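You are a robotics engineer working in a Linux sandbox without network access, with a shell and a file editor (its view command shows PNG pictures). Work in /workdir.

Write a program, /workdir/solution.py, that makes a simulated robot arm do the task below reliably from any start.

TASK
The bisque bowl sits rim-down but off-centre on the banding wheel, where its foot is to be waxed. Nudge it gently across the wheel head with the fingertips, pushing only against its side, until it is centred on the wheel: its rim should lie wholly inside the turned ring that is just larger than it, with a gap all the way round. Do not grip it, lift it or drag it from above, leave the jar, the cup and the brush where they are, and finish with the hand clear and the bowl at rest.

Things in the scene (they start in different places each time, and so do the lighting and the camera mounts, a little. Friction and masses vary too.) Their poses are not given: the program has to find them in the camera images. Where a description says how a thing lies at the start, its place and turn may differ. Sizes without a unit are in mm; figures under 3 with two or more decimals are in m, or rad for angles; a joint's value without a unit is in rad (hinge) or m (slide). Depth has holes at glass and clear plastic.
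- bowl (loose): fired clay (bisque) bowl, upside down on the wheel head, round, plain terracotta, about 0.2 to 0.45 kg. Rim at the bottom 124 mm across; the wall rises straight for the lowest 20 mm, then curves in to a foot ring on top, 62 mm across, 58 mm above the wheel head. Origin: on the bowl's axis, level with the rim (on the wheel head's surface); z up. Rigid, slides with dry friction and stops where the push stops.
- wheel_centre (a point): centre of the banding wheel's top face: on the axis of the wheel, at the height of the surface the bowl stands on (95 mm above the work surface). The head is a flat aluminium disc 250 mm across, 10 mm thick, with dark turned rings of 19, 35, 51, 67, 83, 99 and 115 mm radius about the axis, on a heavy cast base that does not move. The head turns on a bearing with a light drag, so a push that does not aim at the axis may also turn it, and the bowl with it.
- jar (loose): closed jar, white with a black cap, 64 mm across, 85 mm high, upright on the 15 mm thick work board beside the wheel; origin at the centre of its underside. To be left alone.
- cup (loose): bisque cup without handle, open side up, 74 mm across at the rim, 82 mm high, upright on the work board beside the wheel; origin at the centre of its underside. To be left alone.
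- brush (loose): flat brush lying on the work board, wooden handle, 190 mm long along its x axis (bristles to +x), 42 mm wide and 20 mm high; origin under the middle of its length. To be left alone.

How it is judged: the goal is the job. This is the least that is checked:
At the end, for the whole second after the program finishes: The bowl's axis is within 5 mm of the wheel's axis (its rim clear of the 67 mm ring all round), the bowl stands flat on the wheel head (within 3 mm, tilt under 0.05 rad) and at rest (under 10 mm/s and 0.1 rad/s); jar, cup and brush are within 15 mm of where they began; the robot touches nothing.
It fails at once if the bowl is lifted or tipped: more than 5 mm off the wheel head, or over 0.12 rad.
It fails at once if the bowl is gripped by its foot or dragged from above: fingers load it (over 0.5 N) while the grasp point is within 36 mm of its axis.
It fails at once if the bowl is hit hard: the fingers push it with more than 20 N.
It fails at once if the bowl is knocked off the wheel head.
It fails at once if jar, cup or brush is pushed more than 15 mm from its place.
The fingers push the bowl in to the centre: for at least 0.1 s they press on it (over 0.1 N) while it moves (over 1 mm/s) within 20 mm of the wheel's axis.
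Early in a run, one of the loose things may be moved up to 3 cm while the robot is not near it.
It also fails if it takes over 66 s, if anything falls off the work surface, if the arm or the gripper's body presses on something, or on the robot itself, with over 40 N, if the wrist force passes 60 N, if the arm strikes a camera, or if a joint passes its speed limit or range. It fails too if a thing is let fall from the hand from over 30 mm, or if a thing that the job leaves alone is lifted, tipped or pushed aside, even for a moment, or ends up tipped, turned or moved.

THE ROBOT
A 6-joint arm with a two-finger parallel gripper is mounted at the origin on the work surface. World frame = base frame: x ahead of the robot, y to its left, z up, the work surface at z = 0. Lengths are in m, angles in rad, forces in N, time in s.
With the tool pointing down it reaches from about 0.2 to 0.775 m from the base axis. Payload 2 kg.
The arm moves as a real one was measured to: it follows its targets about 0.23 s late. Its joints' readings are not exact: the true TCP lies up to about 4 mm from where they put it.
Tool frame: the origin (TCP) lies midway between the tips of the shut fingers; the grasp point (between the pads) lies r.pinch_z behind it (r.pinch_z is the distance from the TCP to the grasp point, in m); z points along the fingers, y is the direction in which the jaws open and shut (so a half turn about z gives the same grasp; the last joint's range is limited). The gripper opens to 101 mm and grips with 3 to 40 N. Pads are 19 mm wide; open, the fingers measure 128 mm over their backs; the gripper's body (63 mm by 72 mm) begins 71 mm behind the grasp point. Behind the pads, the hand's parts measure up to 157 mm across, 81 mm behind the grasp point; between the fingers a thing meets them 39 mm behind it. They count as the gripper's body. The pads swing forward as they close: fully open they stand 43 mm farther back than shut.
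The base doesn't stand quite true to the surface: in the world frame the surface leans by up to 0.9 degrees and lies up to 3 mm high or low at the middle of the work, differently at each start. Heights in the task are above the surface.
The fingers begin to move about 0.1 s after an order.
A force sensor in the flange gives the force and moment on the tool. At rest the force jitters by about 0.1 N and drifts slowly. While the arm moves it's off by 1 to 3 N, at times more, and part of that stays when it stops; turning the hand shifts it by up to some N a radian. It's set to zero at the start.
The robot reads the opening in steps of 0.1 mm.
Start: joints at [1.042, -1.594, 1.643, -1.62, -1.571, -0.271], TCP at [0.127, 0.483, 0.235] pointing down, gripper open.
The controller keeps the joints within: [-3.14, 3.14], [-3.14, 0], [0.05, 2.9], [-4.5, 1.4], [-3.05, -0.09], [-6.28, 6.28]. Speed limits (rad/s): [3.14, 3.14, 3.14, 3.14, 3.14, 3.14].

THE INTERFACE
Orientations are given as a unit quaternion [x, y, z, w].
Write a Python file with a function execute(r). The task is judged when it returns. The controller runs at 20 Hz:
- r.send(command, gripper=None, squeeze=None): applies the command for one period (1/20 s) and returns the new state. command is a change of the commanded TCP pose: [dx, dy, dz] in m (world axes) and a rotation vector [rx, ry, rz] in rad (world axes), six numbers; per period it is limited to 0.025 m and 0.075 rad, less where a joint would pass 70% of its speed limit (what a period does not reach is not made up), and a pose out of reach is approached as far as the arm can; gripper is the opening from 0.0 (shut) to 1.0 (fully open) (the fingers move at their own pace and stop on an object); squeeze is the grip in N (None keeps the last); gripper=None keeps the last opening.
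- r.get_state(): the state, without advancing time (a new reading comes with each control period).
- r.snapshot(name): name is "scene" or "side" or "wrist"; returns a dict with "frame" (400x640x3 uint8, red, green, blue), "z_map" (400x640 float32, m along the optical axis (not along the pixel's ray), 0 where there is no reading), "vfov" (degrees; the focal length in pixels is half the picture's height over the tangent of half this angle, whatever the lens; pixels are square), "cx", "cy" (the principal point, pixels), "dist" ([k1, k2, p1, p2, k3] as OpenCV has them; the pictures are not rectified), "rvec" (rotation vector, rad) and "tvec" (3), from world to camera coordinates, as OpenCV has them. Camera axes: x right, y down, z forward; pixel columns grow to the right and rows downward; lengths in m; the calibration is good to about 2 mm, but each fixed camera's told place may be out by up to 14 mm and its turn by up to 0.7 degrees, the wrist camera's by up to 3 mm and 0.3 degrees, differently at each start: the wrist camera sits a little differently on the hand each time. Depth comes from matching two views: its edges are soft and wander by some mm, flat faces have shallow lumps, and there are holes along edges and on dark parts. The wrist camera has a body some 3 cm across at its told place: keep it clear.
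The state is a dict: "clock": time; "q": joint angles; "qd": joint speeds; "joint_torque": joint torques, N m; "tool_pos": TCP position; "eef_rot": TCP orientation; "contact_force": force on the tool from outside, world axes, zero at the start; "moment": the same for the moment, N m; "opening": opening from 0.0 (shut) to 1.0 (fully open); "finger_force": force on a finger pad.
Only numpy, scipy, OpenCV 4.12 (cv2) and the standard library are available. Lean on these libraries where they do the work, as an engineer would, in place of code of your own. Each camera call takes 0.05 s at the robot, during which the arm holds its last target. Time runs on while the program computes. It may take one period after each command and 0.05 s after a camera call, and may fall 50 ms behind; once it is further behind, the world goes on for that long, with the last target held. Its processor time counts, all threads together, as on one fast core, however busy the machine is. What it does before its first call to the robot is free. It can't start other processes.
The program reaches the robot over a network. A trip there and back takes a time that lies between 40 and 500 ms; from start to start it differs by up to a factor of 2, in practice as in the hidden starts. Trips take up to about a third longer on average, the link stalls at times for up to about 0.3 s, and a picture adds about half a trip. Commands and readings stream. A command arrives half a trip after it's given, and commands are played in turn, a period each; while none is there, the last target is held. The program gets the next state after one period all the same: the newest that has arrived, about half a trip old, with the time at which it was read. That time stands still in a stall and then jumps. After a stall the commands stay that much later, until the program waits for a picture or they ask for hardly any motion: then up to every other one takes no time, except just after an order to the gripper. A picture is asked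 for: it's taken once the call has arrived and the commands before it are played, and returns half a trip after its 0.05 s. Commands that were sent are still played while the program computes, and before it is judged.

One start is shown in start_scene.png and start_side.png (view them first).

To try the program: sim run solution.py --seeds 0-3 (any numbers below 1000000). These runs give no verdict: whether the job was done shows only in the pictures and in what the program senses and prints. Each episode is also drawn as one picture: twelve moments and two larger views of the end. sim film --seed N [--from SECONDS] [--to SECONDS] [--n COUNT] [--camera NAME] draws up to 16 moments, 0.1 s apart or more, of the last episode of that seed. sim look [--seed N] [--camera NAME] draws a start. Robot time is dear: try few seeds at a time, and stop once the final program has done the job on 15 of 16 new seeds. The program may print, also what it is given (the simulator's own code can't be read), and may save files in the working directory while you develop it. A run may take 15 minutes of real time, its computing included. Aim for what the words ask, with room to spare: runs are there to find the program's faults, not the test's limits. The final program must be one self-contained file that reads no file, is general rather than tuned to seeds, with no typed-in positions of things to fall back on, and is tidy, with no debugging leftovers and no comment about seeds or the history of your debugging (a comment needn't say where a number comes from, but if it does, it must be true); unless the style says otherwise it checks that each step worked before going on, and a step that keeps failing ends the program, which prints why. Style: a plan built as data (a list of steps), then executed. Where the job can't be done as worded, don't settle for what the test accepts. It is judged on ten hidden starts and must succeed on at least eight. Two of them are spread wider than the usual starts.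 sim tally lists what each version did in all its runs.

View /workdir/start_scene.png

View /workdir/start_side.png

```bash
cd /workdir; ls -la; sim --help; sim run --help; sim look --help; sim film --help; nproc; python3 -V
```

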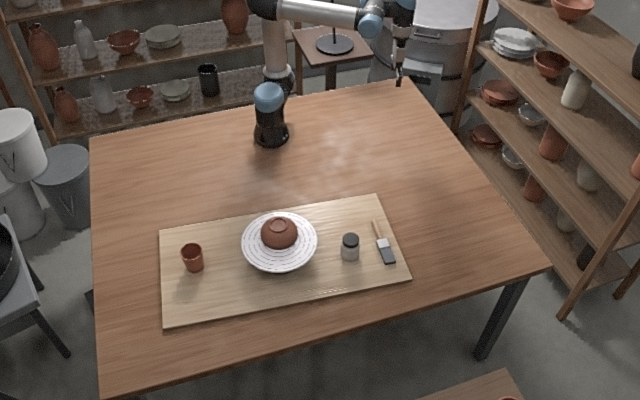

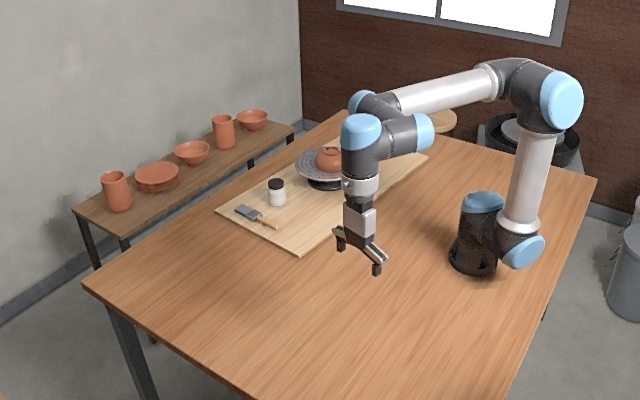

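```text
total 720
drwxr-xr-x  3 agent agent   4096 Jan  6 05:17 .
drwxr-xr-x 23 root  root    4096 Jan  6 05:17 ..
drwxr-xr-x  2 agent agent   4096 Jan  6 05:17 pics
-rw-r--r--  1 agent agent 372565 Jan  1  1970 start_scene.png
-rw-r--r--  1 agent agent 352180 Jan  1  1970 start_side.png
usage: sim [-h] {run,look,film,tally} ...

positional arguments:
  {run,look,film,tally}

options:
  -h, --help            show this help message and exit
usage: sim run [-h] [--seeds SEEDS] [--film] program

positional arguments:
  program

options:
  -h, --help     show this help message and exit
  --seeds SEEDS
  --film
usage: sim look [-h] [--seed SEED] [--camera CAMERA]

options:
  -h, --help       show this help message and exit
  --seed SEED
  --camera CAMERA
usage: sim film [-h] [--seed SEED] [--from START] [--to STOP] [--n N]
                [--camera CAMERA]

options:
  -h, --help       show this help message and exit
  --seed SEED
  --from START
  --to STOP
  --n N
  --camera CAMERA
4
Python 3.13.15
```

```bash
cd /workdir; mkdir -p d; cat > probe.py <<'E'
import numpy as np, pickle, time
def execute(r):
    s=r.get_state(); print(s, r.pinch_z, [a for a in dir(r) if not a.startswith('_')])
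    out={'s':s}
    for n in ('scene','side','wrist'):
        out[n]=r.snapshot(n); print(n,{k:v for k,v in out[n].items() if k not in('frame','z_map')}, r.get_state()['clock'])
    pickle.dump(out,open('d/p_%d.pkl'%(time.time()*1000%1e9),'wb'))
E
sim run probe.py --seeds 0-3; ls d pics
```

```text
seed 0: ran (2.98 s)
  peaks (forces smoothed over 0.04 s; joint_speed as a share of its limit): {'wrist_N': 0.02, 'joint_speed': 0.0}
  printed:
    {'clock': 0.0, 'q': array([ 1.041696, -1.5939  ,  1.6434  , -1.6203  , -1.5708  , -0.271308]), 'qd': array([ 0.00114235, -0.00053196, -0.00210839, -0.00062555, -0.00164017,
           -0.00014343]), 'joint_torque': array([ 5.02197487e-02, -2.14211351e+01, -2.24771004e+01, -2.43122080e+00,
           -1.73466720e-02,  1.90447010e-02]), 'tool_pos': array([0.12746686, 0.48347238, 0.23499387]), 'eef_rot': array([7.92132077e-01, 6.10349714e-01, 2.39210960e-06, 1.01194345e-06]), 'contact_force': array([0., 0., 0.]), 'moment': array([-5.97932999e-05, -8.41310832e-04,  5.08917672e-04]), 'finger_force': 0.0, 'opening': 1.0003174603174603} 0.015 ['Unreachable', 'get_state', 'pinch_z', 'send', 'snapshot']
    scene {'vfov': 42.39204838017903, 'cx': 327.8954849901004, 'cy': 201.79606784687897, 'dist': array([-0.10629547,  0.        ,  0.        ,  0.        ,  0.        ]), 'rvec': array([ 2.03199081,  1.41650992, -0.52845123]), 'tvec': array([-0.25197559, -0.2824061 ,  2.16235816])} 0.375
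    side {'vfov': 42.23527419465336, 'cx': 315.3768704666995, 'cy': 196.62024110983893, 'dist': array([-0.13578883,  0.        ,  0.        ,  0.        ,  0.        ]), 'rvec': array([ 0.79586171, -2.42228221,  1.29841042]), 'tvec': array([0.46881029, 0.22090635, 1.55892097])} 0.9667
    wrist {'vfov': 56.09104079620179, 'cx': 322.72852714107927, 'cy': 201.18183670980903, 'dist': array([-0.05149528,  0.        ,  0.        ,  0.        ,  0.        ]), 'rvec': array([-2.73151949,  0.35419583,  0.06923734]), 'tvec': array([-0.00714645,  0.38651537,  0.59975407])} 1.5
seed 1: ran (2.58 s)
  peaks (forces smoothed over 0.04 s; joint_speed as a share of its limit): {'wrist_N': 0.02, 'joint_speed': 0.0}
  printed:
    {'clock': 0.0, 'q': array([ 1.041696, -1.5939  ,  1.6434  , -1.6203  , -1.5708  , -0.271296]), 'qd': array([-0.00028755,  0.00055619, -0.00211143, -0.00016582,  0.00217916,
            0.0014346 ]), 'joint_torque': array([ -0.29105488, -20.89497431, -22.49148134,  -2.44820549,
             0.02531828,   0.04451348]), 'tool_pos': array([0.12746686, 0.48347238, 0.23499387]), 'eef_rot': array([7.92135739e-01, 6.10344961e-01, 2.39211567e-06, 1.01192909e-06]), 'contact_force': array([0., 0., 0.]), 'moment': array([0.00975127, 0.00650047, 0.00367439]), 'finger_force': 0.0, 'opening': 1.0003174603174603} 0.015 ['Unreachable', 'get_state', 'pinch_z', 'send', 'snapshot']
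    scene {'vfov': 42.39204838017903, 'cx': 327.8954849901004, 'cy': 201.79606784687897, 'dist': array([-0.10629547,  0.        ,  0.        ,  0.        ,  0.        ]), 'rvec': array([ 2.03168899,  1.38824322, -0.54357942]), 'tvec': array([-0.265623  , -0.29541838,  2.13976928])} 0.2833
    side {'vfov': 42.23527419465336, 'cx': 315.3768704666995, 'cy': 196.62024110983893, 'dist': array([-0.13578883,  0.        ,  0.        ,  0.        ,  0.        ]), 'rvec': array([ 0.74884735, -2.43442269,  1.29803877]), 'tvec': array([0.477337  , 0.21174148, 1.58146492])} 0.7
    wrist {'vfov': 56.09104079620179, 'cx': 322.72852714107927, 'cy': 201.18183670980903, 'dist': array([-0.05149528,  0.        ,  0.        ,  0.        ,  0.        ]), 'rvec': array([-2.73151937,  0.3541954 ,  0.06923752]), 'tvec': array([-0.00714509,  0.38651607,  0.59975145])} 1.1583
seed 2: ran (2.81 s)
  peaks (forces smoothed over 0.04 s; joint_speed as a share of its limit): {'wrist_N': 0.03, 'joint_speed': 0.0}
  printed:
    {'clock': 0.0, 'q': array([ 1.041708, -1.5939  ,  1.6434  , -1.6203  , -1.5708  , -0.271296]), 'qd': array([-0.00036205, -0.00059406,  0.00133483,  0.00038383,  0.00169122,
           -0.00142572]), 'joint_torque': array([ 1.31480199e-01, -2.16605618e+01, -2.24697902e+01, -2.42657827e+00,
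           -1.07071908e-02, -3.43213133e-02]), 'tool_pos': array([0.12746106, 0.48347391, 0.23499387]), 'eef_rot': array([7.92132077e-01, 6.10349714e-01, 2.39212174e-06, 1.01191474e-06]), 'contact_force': array([0., 0., 0.]), 'moment': array([-0.00014969,  0.00141665,  0.00106828]), 'finger_force': 0.0, 'opening': 1.0003174603174603} 0.015 ['Unreachable', 'get_state', 'pinch_z', 'send', 'snapshot']
    scene {'vfov': 42.39204838017903, 'cx': 327.8954849901004, 'cy': 201.79606784687897, 'dist': array([-0.10629547,  0.        ,  0.        ,  0.        ,  0.        ]), 'rvec': array([ 2.04348863,  1.41494321, -0.54003457]), 'tvec': array([-0.2484763 , -0.31115208,  2.15183409])} 0.35
    side {'vfov': 42.23527419465336, 'cx': 315.3768704666995, 'cy': 196.62024110983893, 'dist': array([-0.13578883,  0.        ,  0.        ,  0.        ,  0.        ]), 'rvec': array([ 0.77107854, -2.41594707,  1.28447063]), 'tvec': array([0.49670571, 0.23058287, 1.58952358])} 0.8583
    wrist {'vfov': 56.09104079620179, 'cx': 322.72852714107927, 'cy': 201.18183670980903, 'dist': array([-0.05149528,  0.        ,  0.        ,  0.        ,  0.        ]), 'rvec': array([-2.73151943,  0.3541954 ,  0.06923734]), 'tvec': array([-0.00714371,  0.3865194 ,  0.59974917])} 1.3583
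seed 3: ran (2.95 s)
  peaks (forces smoothed over 0.04 s; joint_speed as a share of its limit): {'wrist_N': 0.04, 'joint_speed': 0.0}
  printed:
    {'clock': 0.0, 'q': array([ 1.041696, -1.5939  ,  1.6434  , -1.6203  , -1.5708  , -0.271296]), 'qd': array([-0.000921  ,  0.00097295,  0.00013785,  0.00092239, -0.00095766,
           -0.00119318]), 'joint_torque': array([ 4.00172352e-01, -2.17695392e+01, -2.24767943e+01, -2.37166134e+00,
            3.56147641e-02, -6.81405053e-03]), 'tool_pos': array([0.12746686, 0.48347238, 0.23499387]), 'eef_rot': array([7.92135739e-01, 6.10344961e-01, 2.39211567e-06, 1.01192909e-06]), 'contact_force': array([0., 0., 0.]), 'moment': array([-0.00767663,  0.00120237,  0.00585209]), 'finger_force': 0.0, 'opening': 1.0003174603174603} 0.015 ['Unreachable', 'get_state', 'pinch_z', 'send', 'snapshot']
    scene {'vfov': 42.39204838017903, 'cx': 327.8954849901004, 'cy': 201.79606784687897, 'dist': array([-0.10629547,  0.        ,  0.        ,  0.        ,  0.        ]), 'rvec': array([ 2.05441476,  1.43062523, -0.52986075]), 'tvec': array([-0.2312252 , -0.33184092,  2.15027101])} 0.3667
    side {'vfov': 42.23527419465336, 'cx': 315.3768704666995, 'cy': 196.62024110983893, 'dist': array([-0.13578883,  0.        ,  0.        ,  0.        ,  0.        ]), 'rvec': array([ 0.7538481 , -2.38950495,  1.34361337]), 'tvec': array([0.45758557, 0.23970766, 1.58314893])} 0.9
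    wrist {'vfov': 56.09104079620179, 'cx': 322.72852714107927, 'cy': 201.18183670980903, 'dist': array([-0.05149528,  0.        ,  0.        ,  0.        ,  0.        ]), 'rvec': array([-2.73151945,  0.35419551,  0.06923736]), 'tvec': array([-0.00714573,  0.38651703,  0.5997528 ])} 1.4917
4 run
d:
p_212671903.pkl
p_212671945.pkl
p_212671997.pkl
p_212672080.pkl

pics:
```

```bash
cd /workdir; cat > v.py <<'E'
import pickle,glob,cv2,numpy as np
from scipy.spatial.transform import Rotation as R
rows=[]
for f in sorted(glob.glob('d/p_*.pkl')):
    o=pickle.load(open(f,'rb'))
    z=o['scene']['z_map']
    zc=cv2.applyColorMap(np.clip((z-1.2)/0.8*255,0,255).astype('u1'),cv2.COLORMAP_TURBO)
    rows.append(np.hstack([o['scene']['frame'][...,::-1],zc,o['wrist']['frame'][...,::-1]]))
cv2.imwrite('a.png',np.vstack(rows))
for n in ('scene','side','wrist'):
    w=o[n];Rc=R.from_rotvec(w['rvec']).as_matrix();C=-Rc.T@w['tvec'];print(n,C)
Rt=R.from_quat(o['s']['eef_rot']).as_matrix()
print(Rt, Rt.T@(C-o['s']['tool_pos']), Rt.T@Rc.T,sep='\n')
E
python3 v.py
```

View /workdir/a.png

```text
scene [ 1.63607194 -0.36787171  1.41667806]
side [-0.29737621  1.23158995  1.04573939]
wrist [0.15597154 0.56420712 0.40803597]
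[[ 2.54946454e-01  9.66955173e-01  5.02501227e-06]
 [ 9.66955173e-01 -2.54946454e-01  1.31686109e-06]
 [ 2.55445470e-06  4.52323254e-06 -1.00000000e+00]]
[ 0.08533448  0.00698049 -0.17304186]
[[-1.98401959e-05 -9.25079117e-01 -3.79774443e-01]
 [ 9.99999901e-01 -1.87127084e-04  4.03574190e-04]
 [-4.44404139e-04 -3.79774397e-01  9.25079029e-01]]
```

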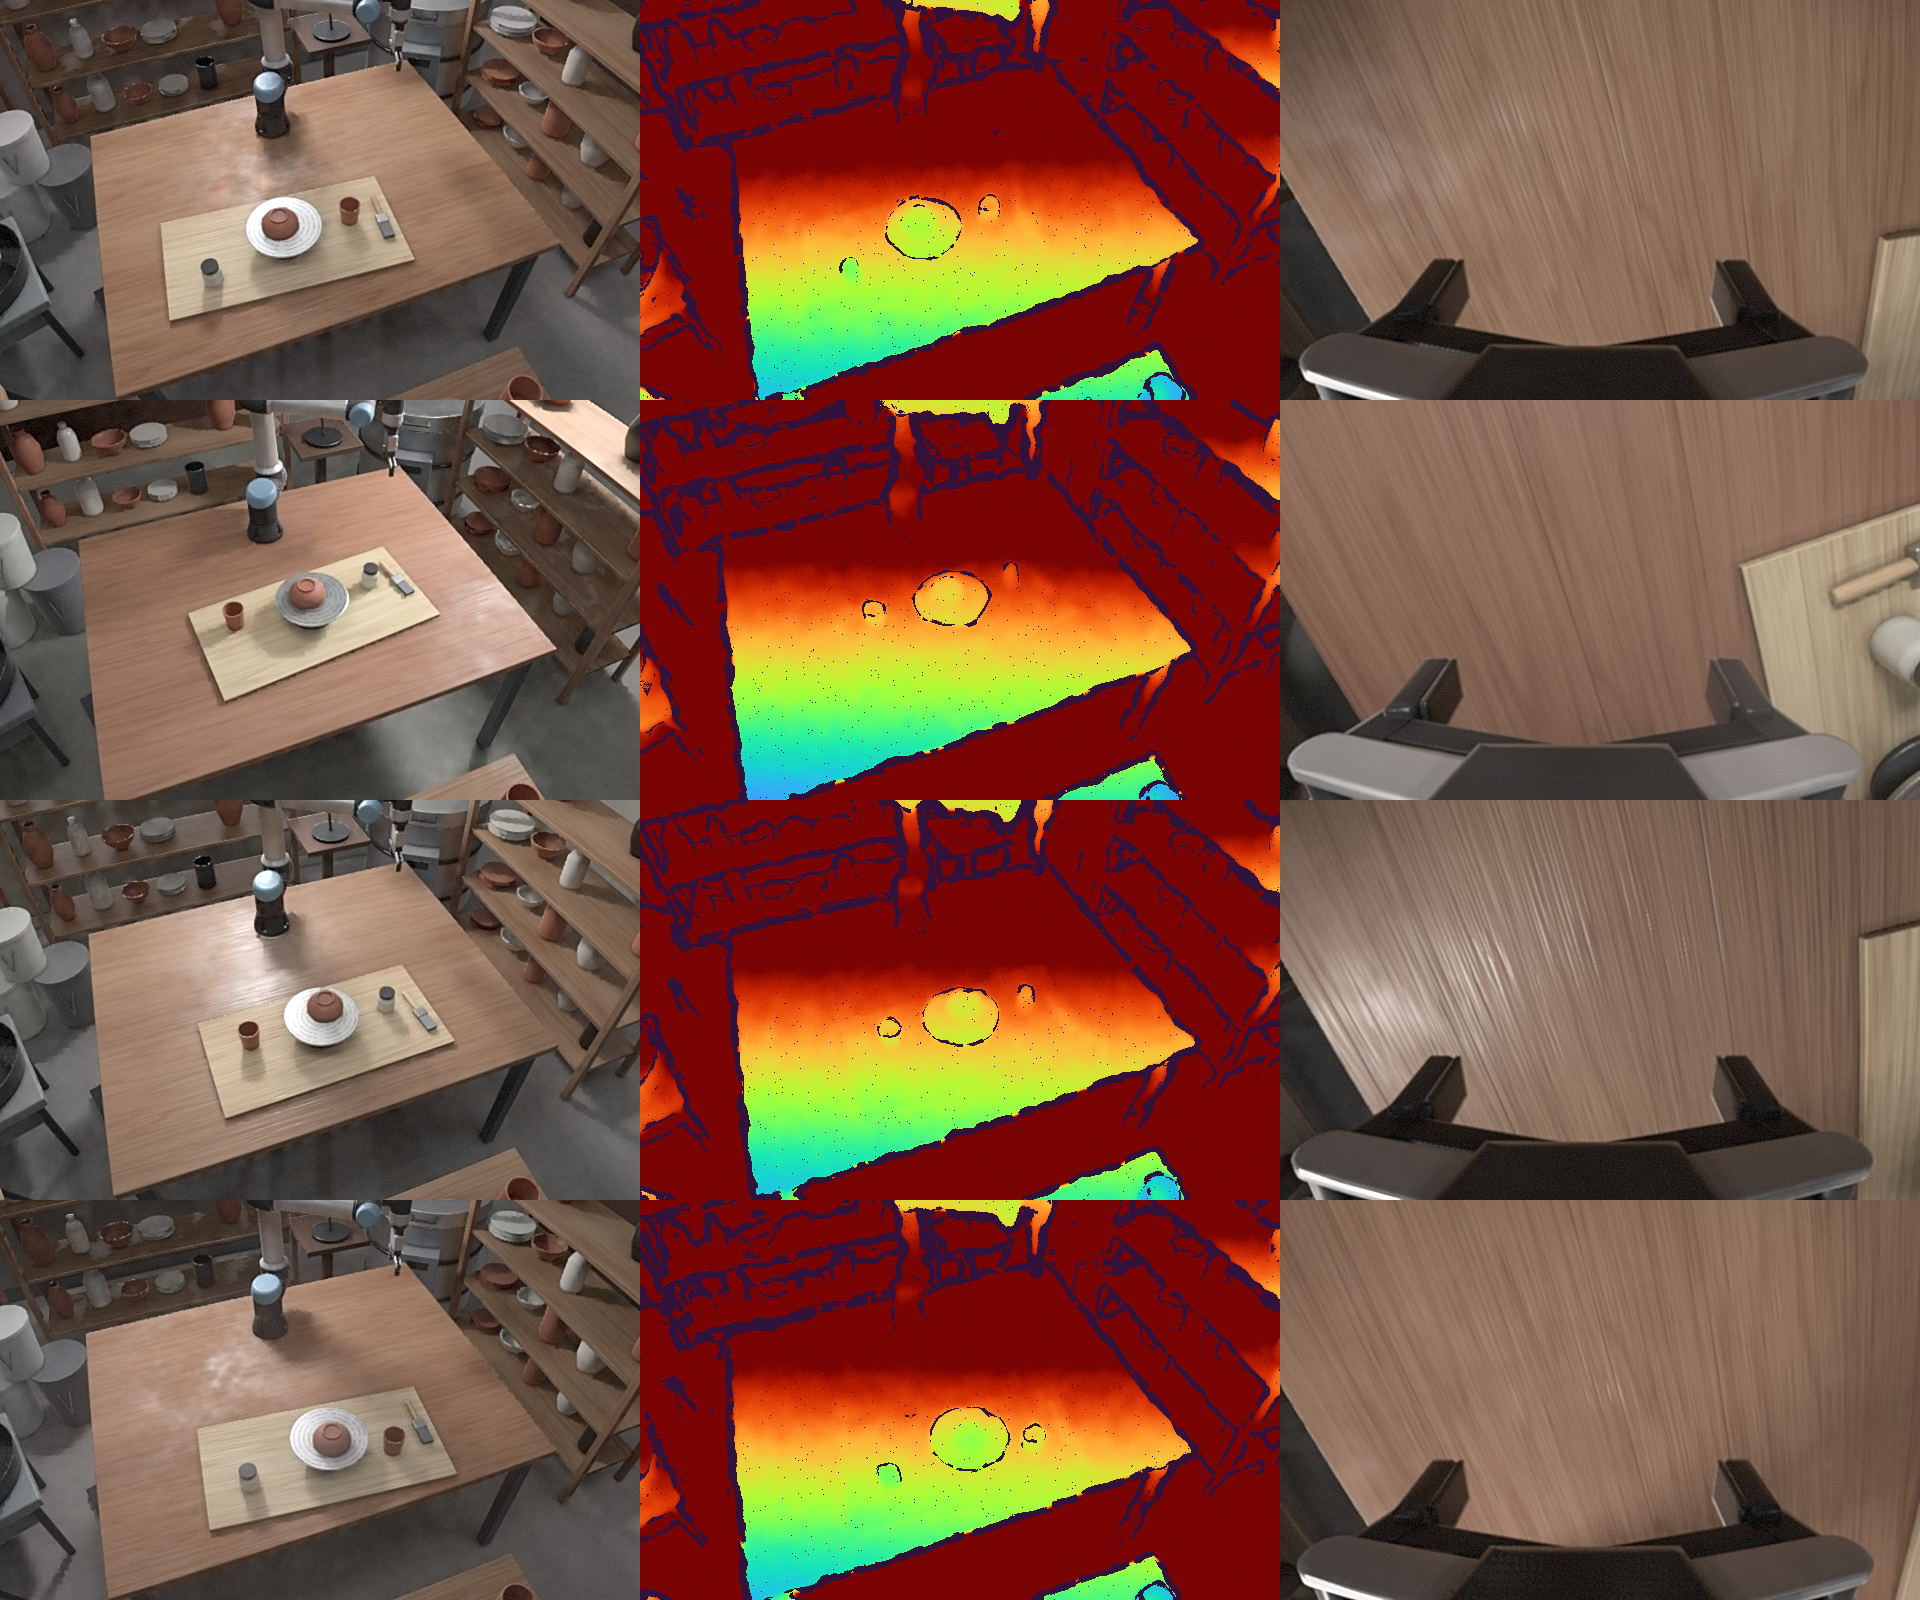

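```bash
cd /workdir; cat > lib.py <<'E'
import numpy as np, cv2
from scipy.spatial.transform import Rotation as R
class View:
    def __init__(s,shot):
        s.rgb=shot['frame'];s.z=shot['z_map'];h,w=s.z.shape
        f=h/2/np.tan(np.radians(shot['vfov'])/2)
        s.K=np.array([[f,0,shot['cx']],[0,f,shot['cy']],[0,0,1]]);s.dist=np.array(shot['dist'],float)
        s.rvec=np.array(shot['rvec'],float);s.tvec=np.array(shot['tvec'],float)
        s.R=R.from_rotvec(s.rvec).as_matrix();s.C=-s.R.T@s.tvec
    def rays(s,uv):
        n=cv2.undistortPoints(np.asarray(uv,float).reshape(-1,1,2),s.K,s.dist).reshape(-1,2)
        return np.c_[n,np.ones(len(n))]@s.R
    def cloud(s,step=2):
        v,u=np.nonzero(s.z[::step,::step]>0);u=u*step;v=v*step
        return s.C+s.rays(np.c_[u,v])*s.z[v,u,None],np.c_[u,v]
    def proj(s,P):
        return cv2.projectPoints(np.asarray(P,float).reshape(-1,3),s.rvec,s.tvec,s.K,s.dist)[0].reshape(-1,2)
def coarse(v):
    P,_=v.cloud(1)
    rr=np.hypot(P[:,0],P[:,1])
    P=P[(P[:,2]>.055)&(P[:,2]<.19)&(rr>.2)&(abs(P[:,:2]).max(1)<1)]
    H=np.histogram2d(P[:,0],P[:,1],200,[[-1,1],[-1,1]])[0]>0
    k=cv2.getStructuringElement(cv2.MORPH_ELLIPSE,(25,25)).astype('f4')
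    S=cv2.filter2D(H.astype('f4'),-1,k/k.sum())
    i=np.unravel_index(S.argmax(),S.shape)
    return np.array(i)*.01-.995,S.max()
E
python3 -c "
from lib import *
import pickle,glob
for f in sorted(glob.glob('d/p_*')):
    print(coarse(View(pickle.load(open(f,'rb'))['scene'])))
"
(cat lib.py; cat <<'E'
import pickle,time
def down(yaw): return R.from_matrix([[np.cos(yaw),np.sin(yaw),0],[np.sin(yaw),-np.cos(yaw),0],[0,0,-1]])
def move(r,p,rot,v=.25,g=None):
    s=r.get_state();d=p-s['tool_pos'];w=(rot*R.from_quat(s['eef_rot']).inv()).as_rotvec()
    n=int(max(np.linalg.norm(d)/v,np.linalg.norm(w)/.9,.3)*20*1.5)+1
    t=np.linspace(0,1,n+1);u=np.diff(t*t*(3-2*t))
    for k in u: s=r.send(np.r_[d*k,w*k],gripper=g)
    t0=s['clock'];L=[]
    for k in range(20): s=r.send(np.zeros(6));L.append(np.linalg.norm(s['tool_pos']-p)*1e3)
    print(n,np.round(L,1),(s['tool_pos']-p)*1e3,s['opening'],s['contact_force'],s['q'])
def execute(r):
    c,sc=coarse(View(r.snapshot('scene')));print(c,sc)
    out=[]
    for yaw,back,z in((.6,.02,.30),(.6,.04,.22),(.6,.07,.18),(-1.5,.02,.28)):
        e=np.array([np.cos(yaw),np.sin(yaw)])
        move(r,np.r_[c-back*e,z],down(yaw),g=.5)
        out.append((r.snapshot('wrist'),r.get_state()))
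    pickle.dump(out,open('d/w_%d_%d.pkl'%(c[0]*1000,c[1]*1000),'wb'))
E
) > probe.py; sim run probe.py --seeds 0-2
python3 -c "
import pickle,glob,cv2,numpy as np
rows=[]
for f in sorted(glob.glob('d/w_*')):
    o=pickle.load(open(f,'rb'))
    rows.append(np.vstack([w['frame'][...,::-1] for w,s in o]+[cv2.applyColorMap(np.clip((o[0][0]['z_map']-.15)/0.4*255,0,255).astype('u1'),cv2.COLORMAP_TURBO)]))
cv2.imwrite('a.png',np.hstack(rows))"
```

View /workdir/a.png

```text
(array([ 0.585, -0.115]), np.float32(0.97064984))
(array([0.495, 0.025]), np.float32(0.9790356))
(array([ 0.595, -0.005]), np.float32(0.9454926))
(array([0.665, 0.015]), np.float32(0.99371064))
seed 0: ran (17.11 s)
  peaks (forces smoothed over 0.04 s; joint_speed as a share of its limit): {'wrist_N': 0.79, 'joint_speed': 0.3}
  printed:
    [0.665 0.015] 0.99371064
    86 [36.6 31.1 26.8 20.7 16.6 14.7 12.4  9.4  4.8  3.3  2.3  1.7  1.   0.6
      0.4  0.3  0.2  0.1  0.1  0. ] [-0.03344617  0.0343108  -0.0071077 ] 0.5001587301587301 [ 2.49495059 -1.36164687 -0.18258281] [-0.202368 -1.211976  1.025808 -1.384632 -1.5708   -0.802404]
    10 [78.5 76.  70.9 64.  55.6 51.  41.7 27.4 17.6 12.   8.7  5.8  3.6  2.4
      1.7  1.1  0.7  0.5  0.3  0.2] [0.03868447 0.03343916 0.1716004 ] 0.5001587301587301 [ 3.42139971 -1.08825632  0.072166  ] [-0.225576 -1.26978   1.308612 -1.609596 -1.570788 -0.825588]
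    10 [47.9 44.7 40.8 35.8 31.1 27.1 21.2 14.9  9.9  6.8  4.3  4.3  2.1  1.4
      0.8  0.6  0.4  0.3  0.2  0.1] [0.04678967 0.03279214 0.07125934] 0.5001587301587301 [ 2.98020453 -1.72442863  0.14704905] [-0.26262  -1.319676  1.47618  -1.72728  -1.570788 -0.86262 ]
    70 [8.8 7.4 6.2 5.4 5.4 4.3 2.3 2.  1.4 0.9 0.6 0.3 0.2 0.1 0.1 0.1 0.1 0.
     0.  0. ] [-0.00696026 -0.0037973  -0.02002435] 0.5001587301587301 [ -0.38382447 -10.10996058  -0.46684219] [-0.150432 -1.176744  1.028112 -1.422156 -1.5708    1.34922 ]
seed 1: ran (15.57 s)
  peaks (forces smoothed over 0.04 s; joint_speed as a share of its limit): {'wrist_N': 0.85, 'joint_speed': 0.29}
  printed:
    [0.495 0.025] 0.9790356
    71 [29.4 23.2 18.5 15.  10.8  8.3  5.8  3.7  2.5  1.8  1.2  0.7  0.6  0.3
      0.2  0.1  0.1  0.1  0.   0. ] [-0.01601677  0.01975473 -0.00595608] 0.5001587301587301 [-2.44700254 -0.10022845 -0.31218912] [-0.255048 -1.640712  1.521732 -1.451808 -1.5708   -0.855084]
    10 [70.  63.3 53.6 49.5 40.7 28.8 22.  15.4 10.4  7.   4.4  2.9  1.9  1.2
      0.9  0.5  0.3  0.2  0.2  0.1] [0.02185725 0.01200038 0.0941909 ] 0.5001587301587301 [-1.62055562 -0.41346857  0.29607867] [-0.289008 -1.685304  1.766064 -1.651536 -1.5708   -0.88902 ]
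    10 [44.  39.1 34.8 29.  23.1 18.3 13.2  9.7  7.5  5.1  3.   1.9  1.5  1.
      0.6  0.3  0.2  0.1  0.1  0.1] [0.02975681 0.01501455 0.04460657] 0.5001587301587301 [-2.2800831  -0.55913763  0.28788452] [-0.34446  -1.734948  1.911228 -1.747068 -1.5708   -0.94446 ]
    71 [6.2 5.3 4.7 3.9 2.6 1.7 1.2 0.8 0.6 0.4 0.3 0.2 0.1 0.1 0.1 0.  0.  0.
     0.  0. ] [-0.00475708 -0.00714934 -0.00996659] 0.5001587301587301 [-4.77530739  4.78346925 -0.01320142] [-0.182976 -1.603728  1.538076 -1.505148 -1.570788  1.31694 ]
seed 2: ran (17.01 s)
  peaks (forces smoothed over 0.04 s; joint_speed as a share of its limit): {'wrist_N': 0.88, 'joint_speed': 0.29}
  printed:
    [ 0.585 -0.115] 0.97064984
    91 [27.3 23.4 19.1 15.9 12.4  9.   6.5  4.6  3.8  2.8  1.8  1.2  0.6  0.4
      0.2  0.2  0.1  0.1  0.1  0. ] [-0.01895767  0.02620934 -0.00158466] 0.5001587301587301 [-1.03235625 -0.33253289  0.20027765] [-0.450756 -1.38558   1.250568 -1.435788 -1.5708   -1.05078 ]
    10 [77.1 71.8 61.9 53.1 43.7 34.1 25.2 17.8 12.1  8.2  5.4  3.6  2.4  2.2
      1.5  0.7  0.5  0.3  0.2  0.1] [0.02208896 0.01009498 0.11279958] 0.5001587301587301 [-0.74507652 -1.03988364  0.2585959 ] [-0.482028 -1.424316  1.500504 -1.646964 -1.5708   -1.082016]
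    10 [47.5 44.7 40.7 35.7 31.  25.1 19.2 17.3 13.9  7.5  4.7  3.1  2.   1.3
      1.3  1.3  0.4  0.3  0.2  0.1] [0.04252499 0.0249837  0.06457972] 0.5001587301587301 [-0.58948353 -0.7044806   0.31163419] [-0.531408 -1.45884   1.64298  -1.754916 -1.5708   -1.131396]
    71 [7.9 6.8 6.4 5.3 3.4 2.6 2.1 1.6 1.1 0.7 0.4 0.3 0.2 0.1 0.1 0.1 0.  0.
     0.  0. ] [-0.00764272 -0.00686422 -0.00519167] 0.5001587301587301 [-2.28305049  0.61750176 -0.29776321] [-0.390084 -1.36854   1.2813   -1.48356  -1.5708    1.109724]
seed 0 drawn, picture: /workdir/pics/film_7_0.png
seed 1 drawn, picture: /workdir/pics/film_7_1.png
seed 2 drawn, picture: /workdir/pics/film_7_2.png
3 run
```

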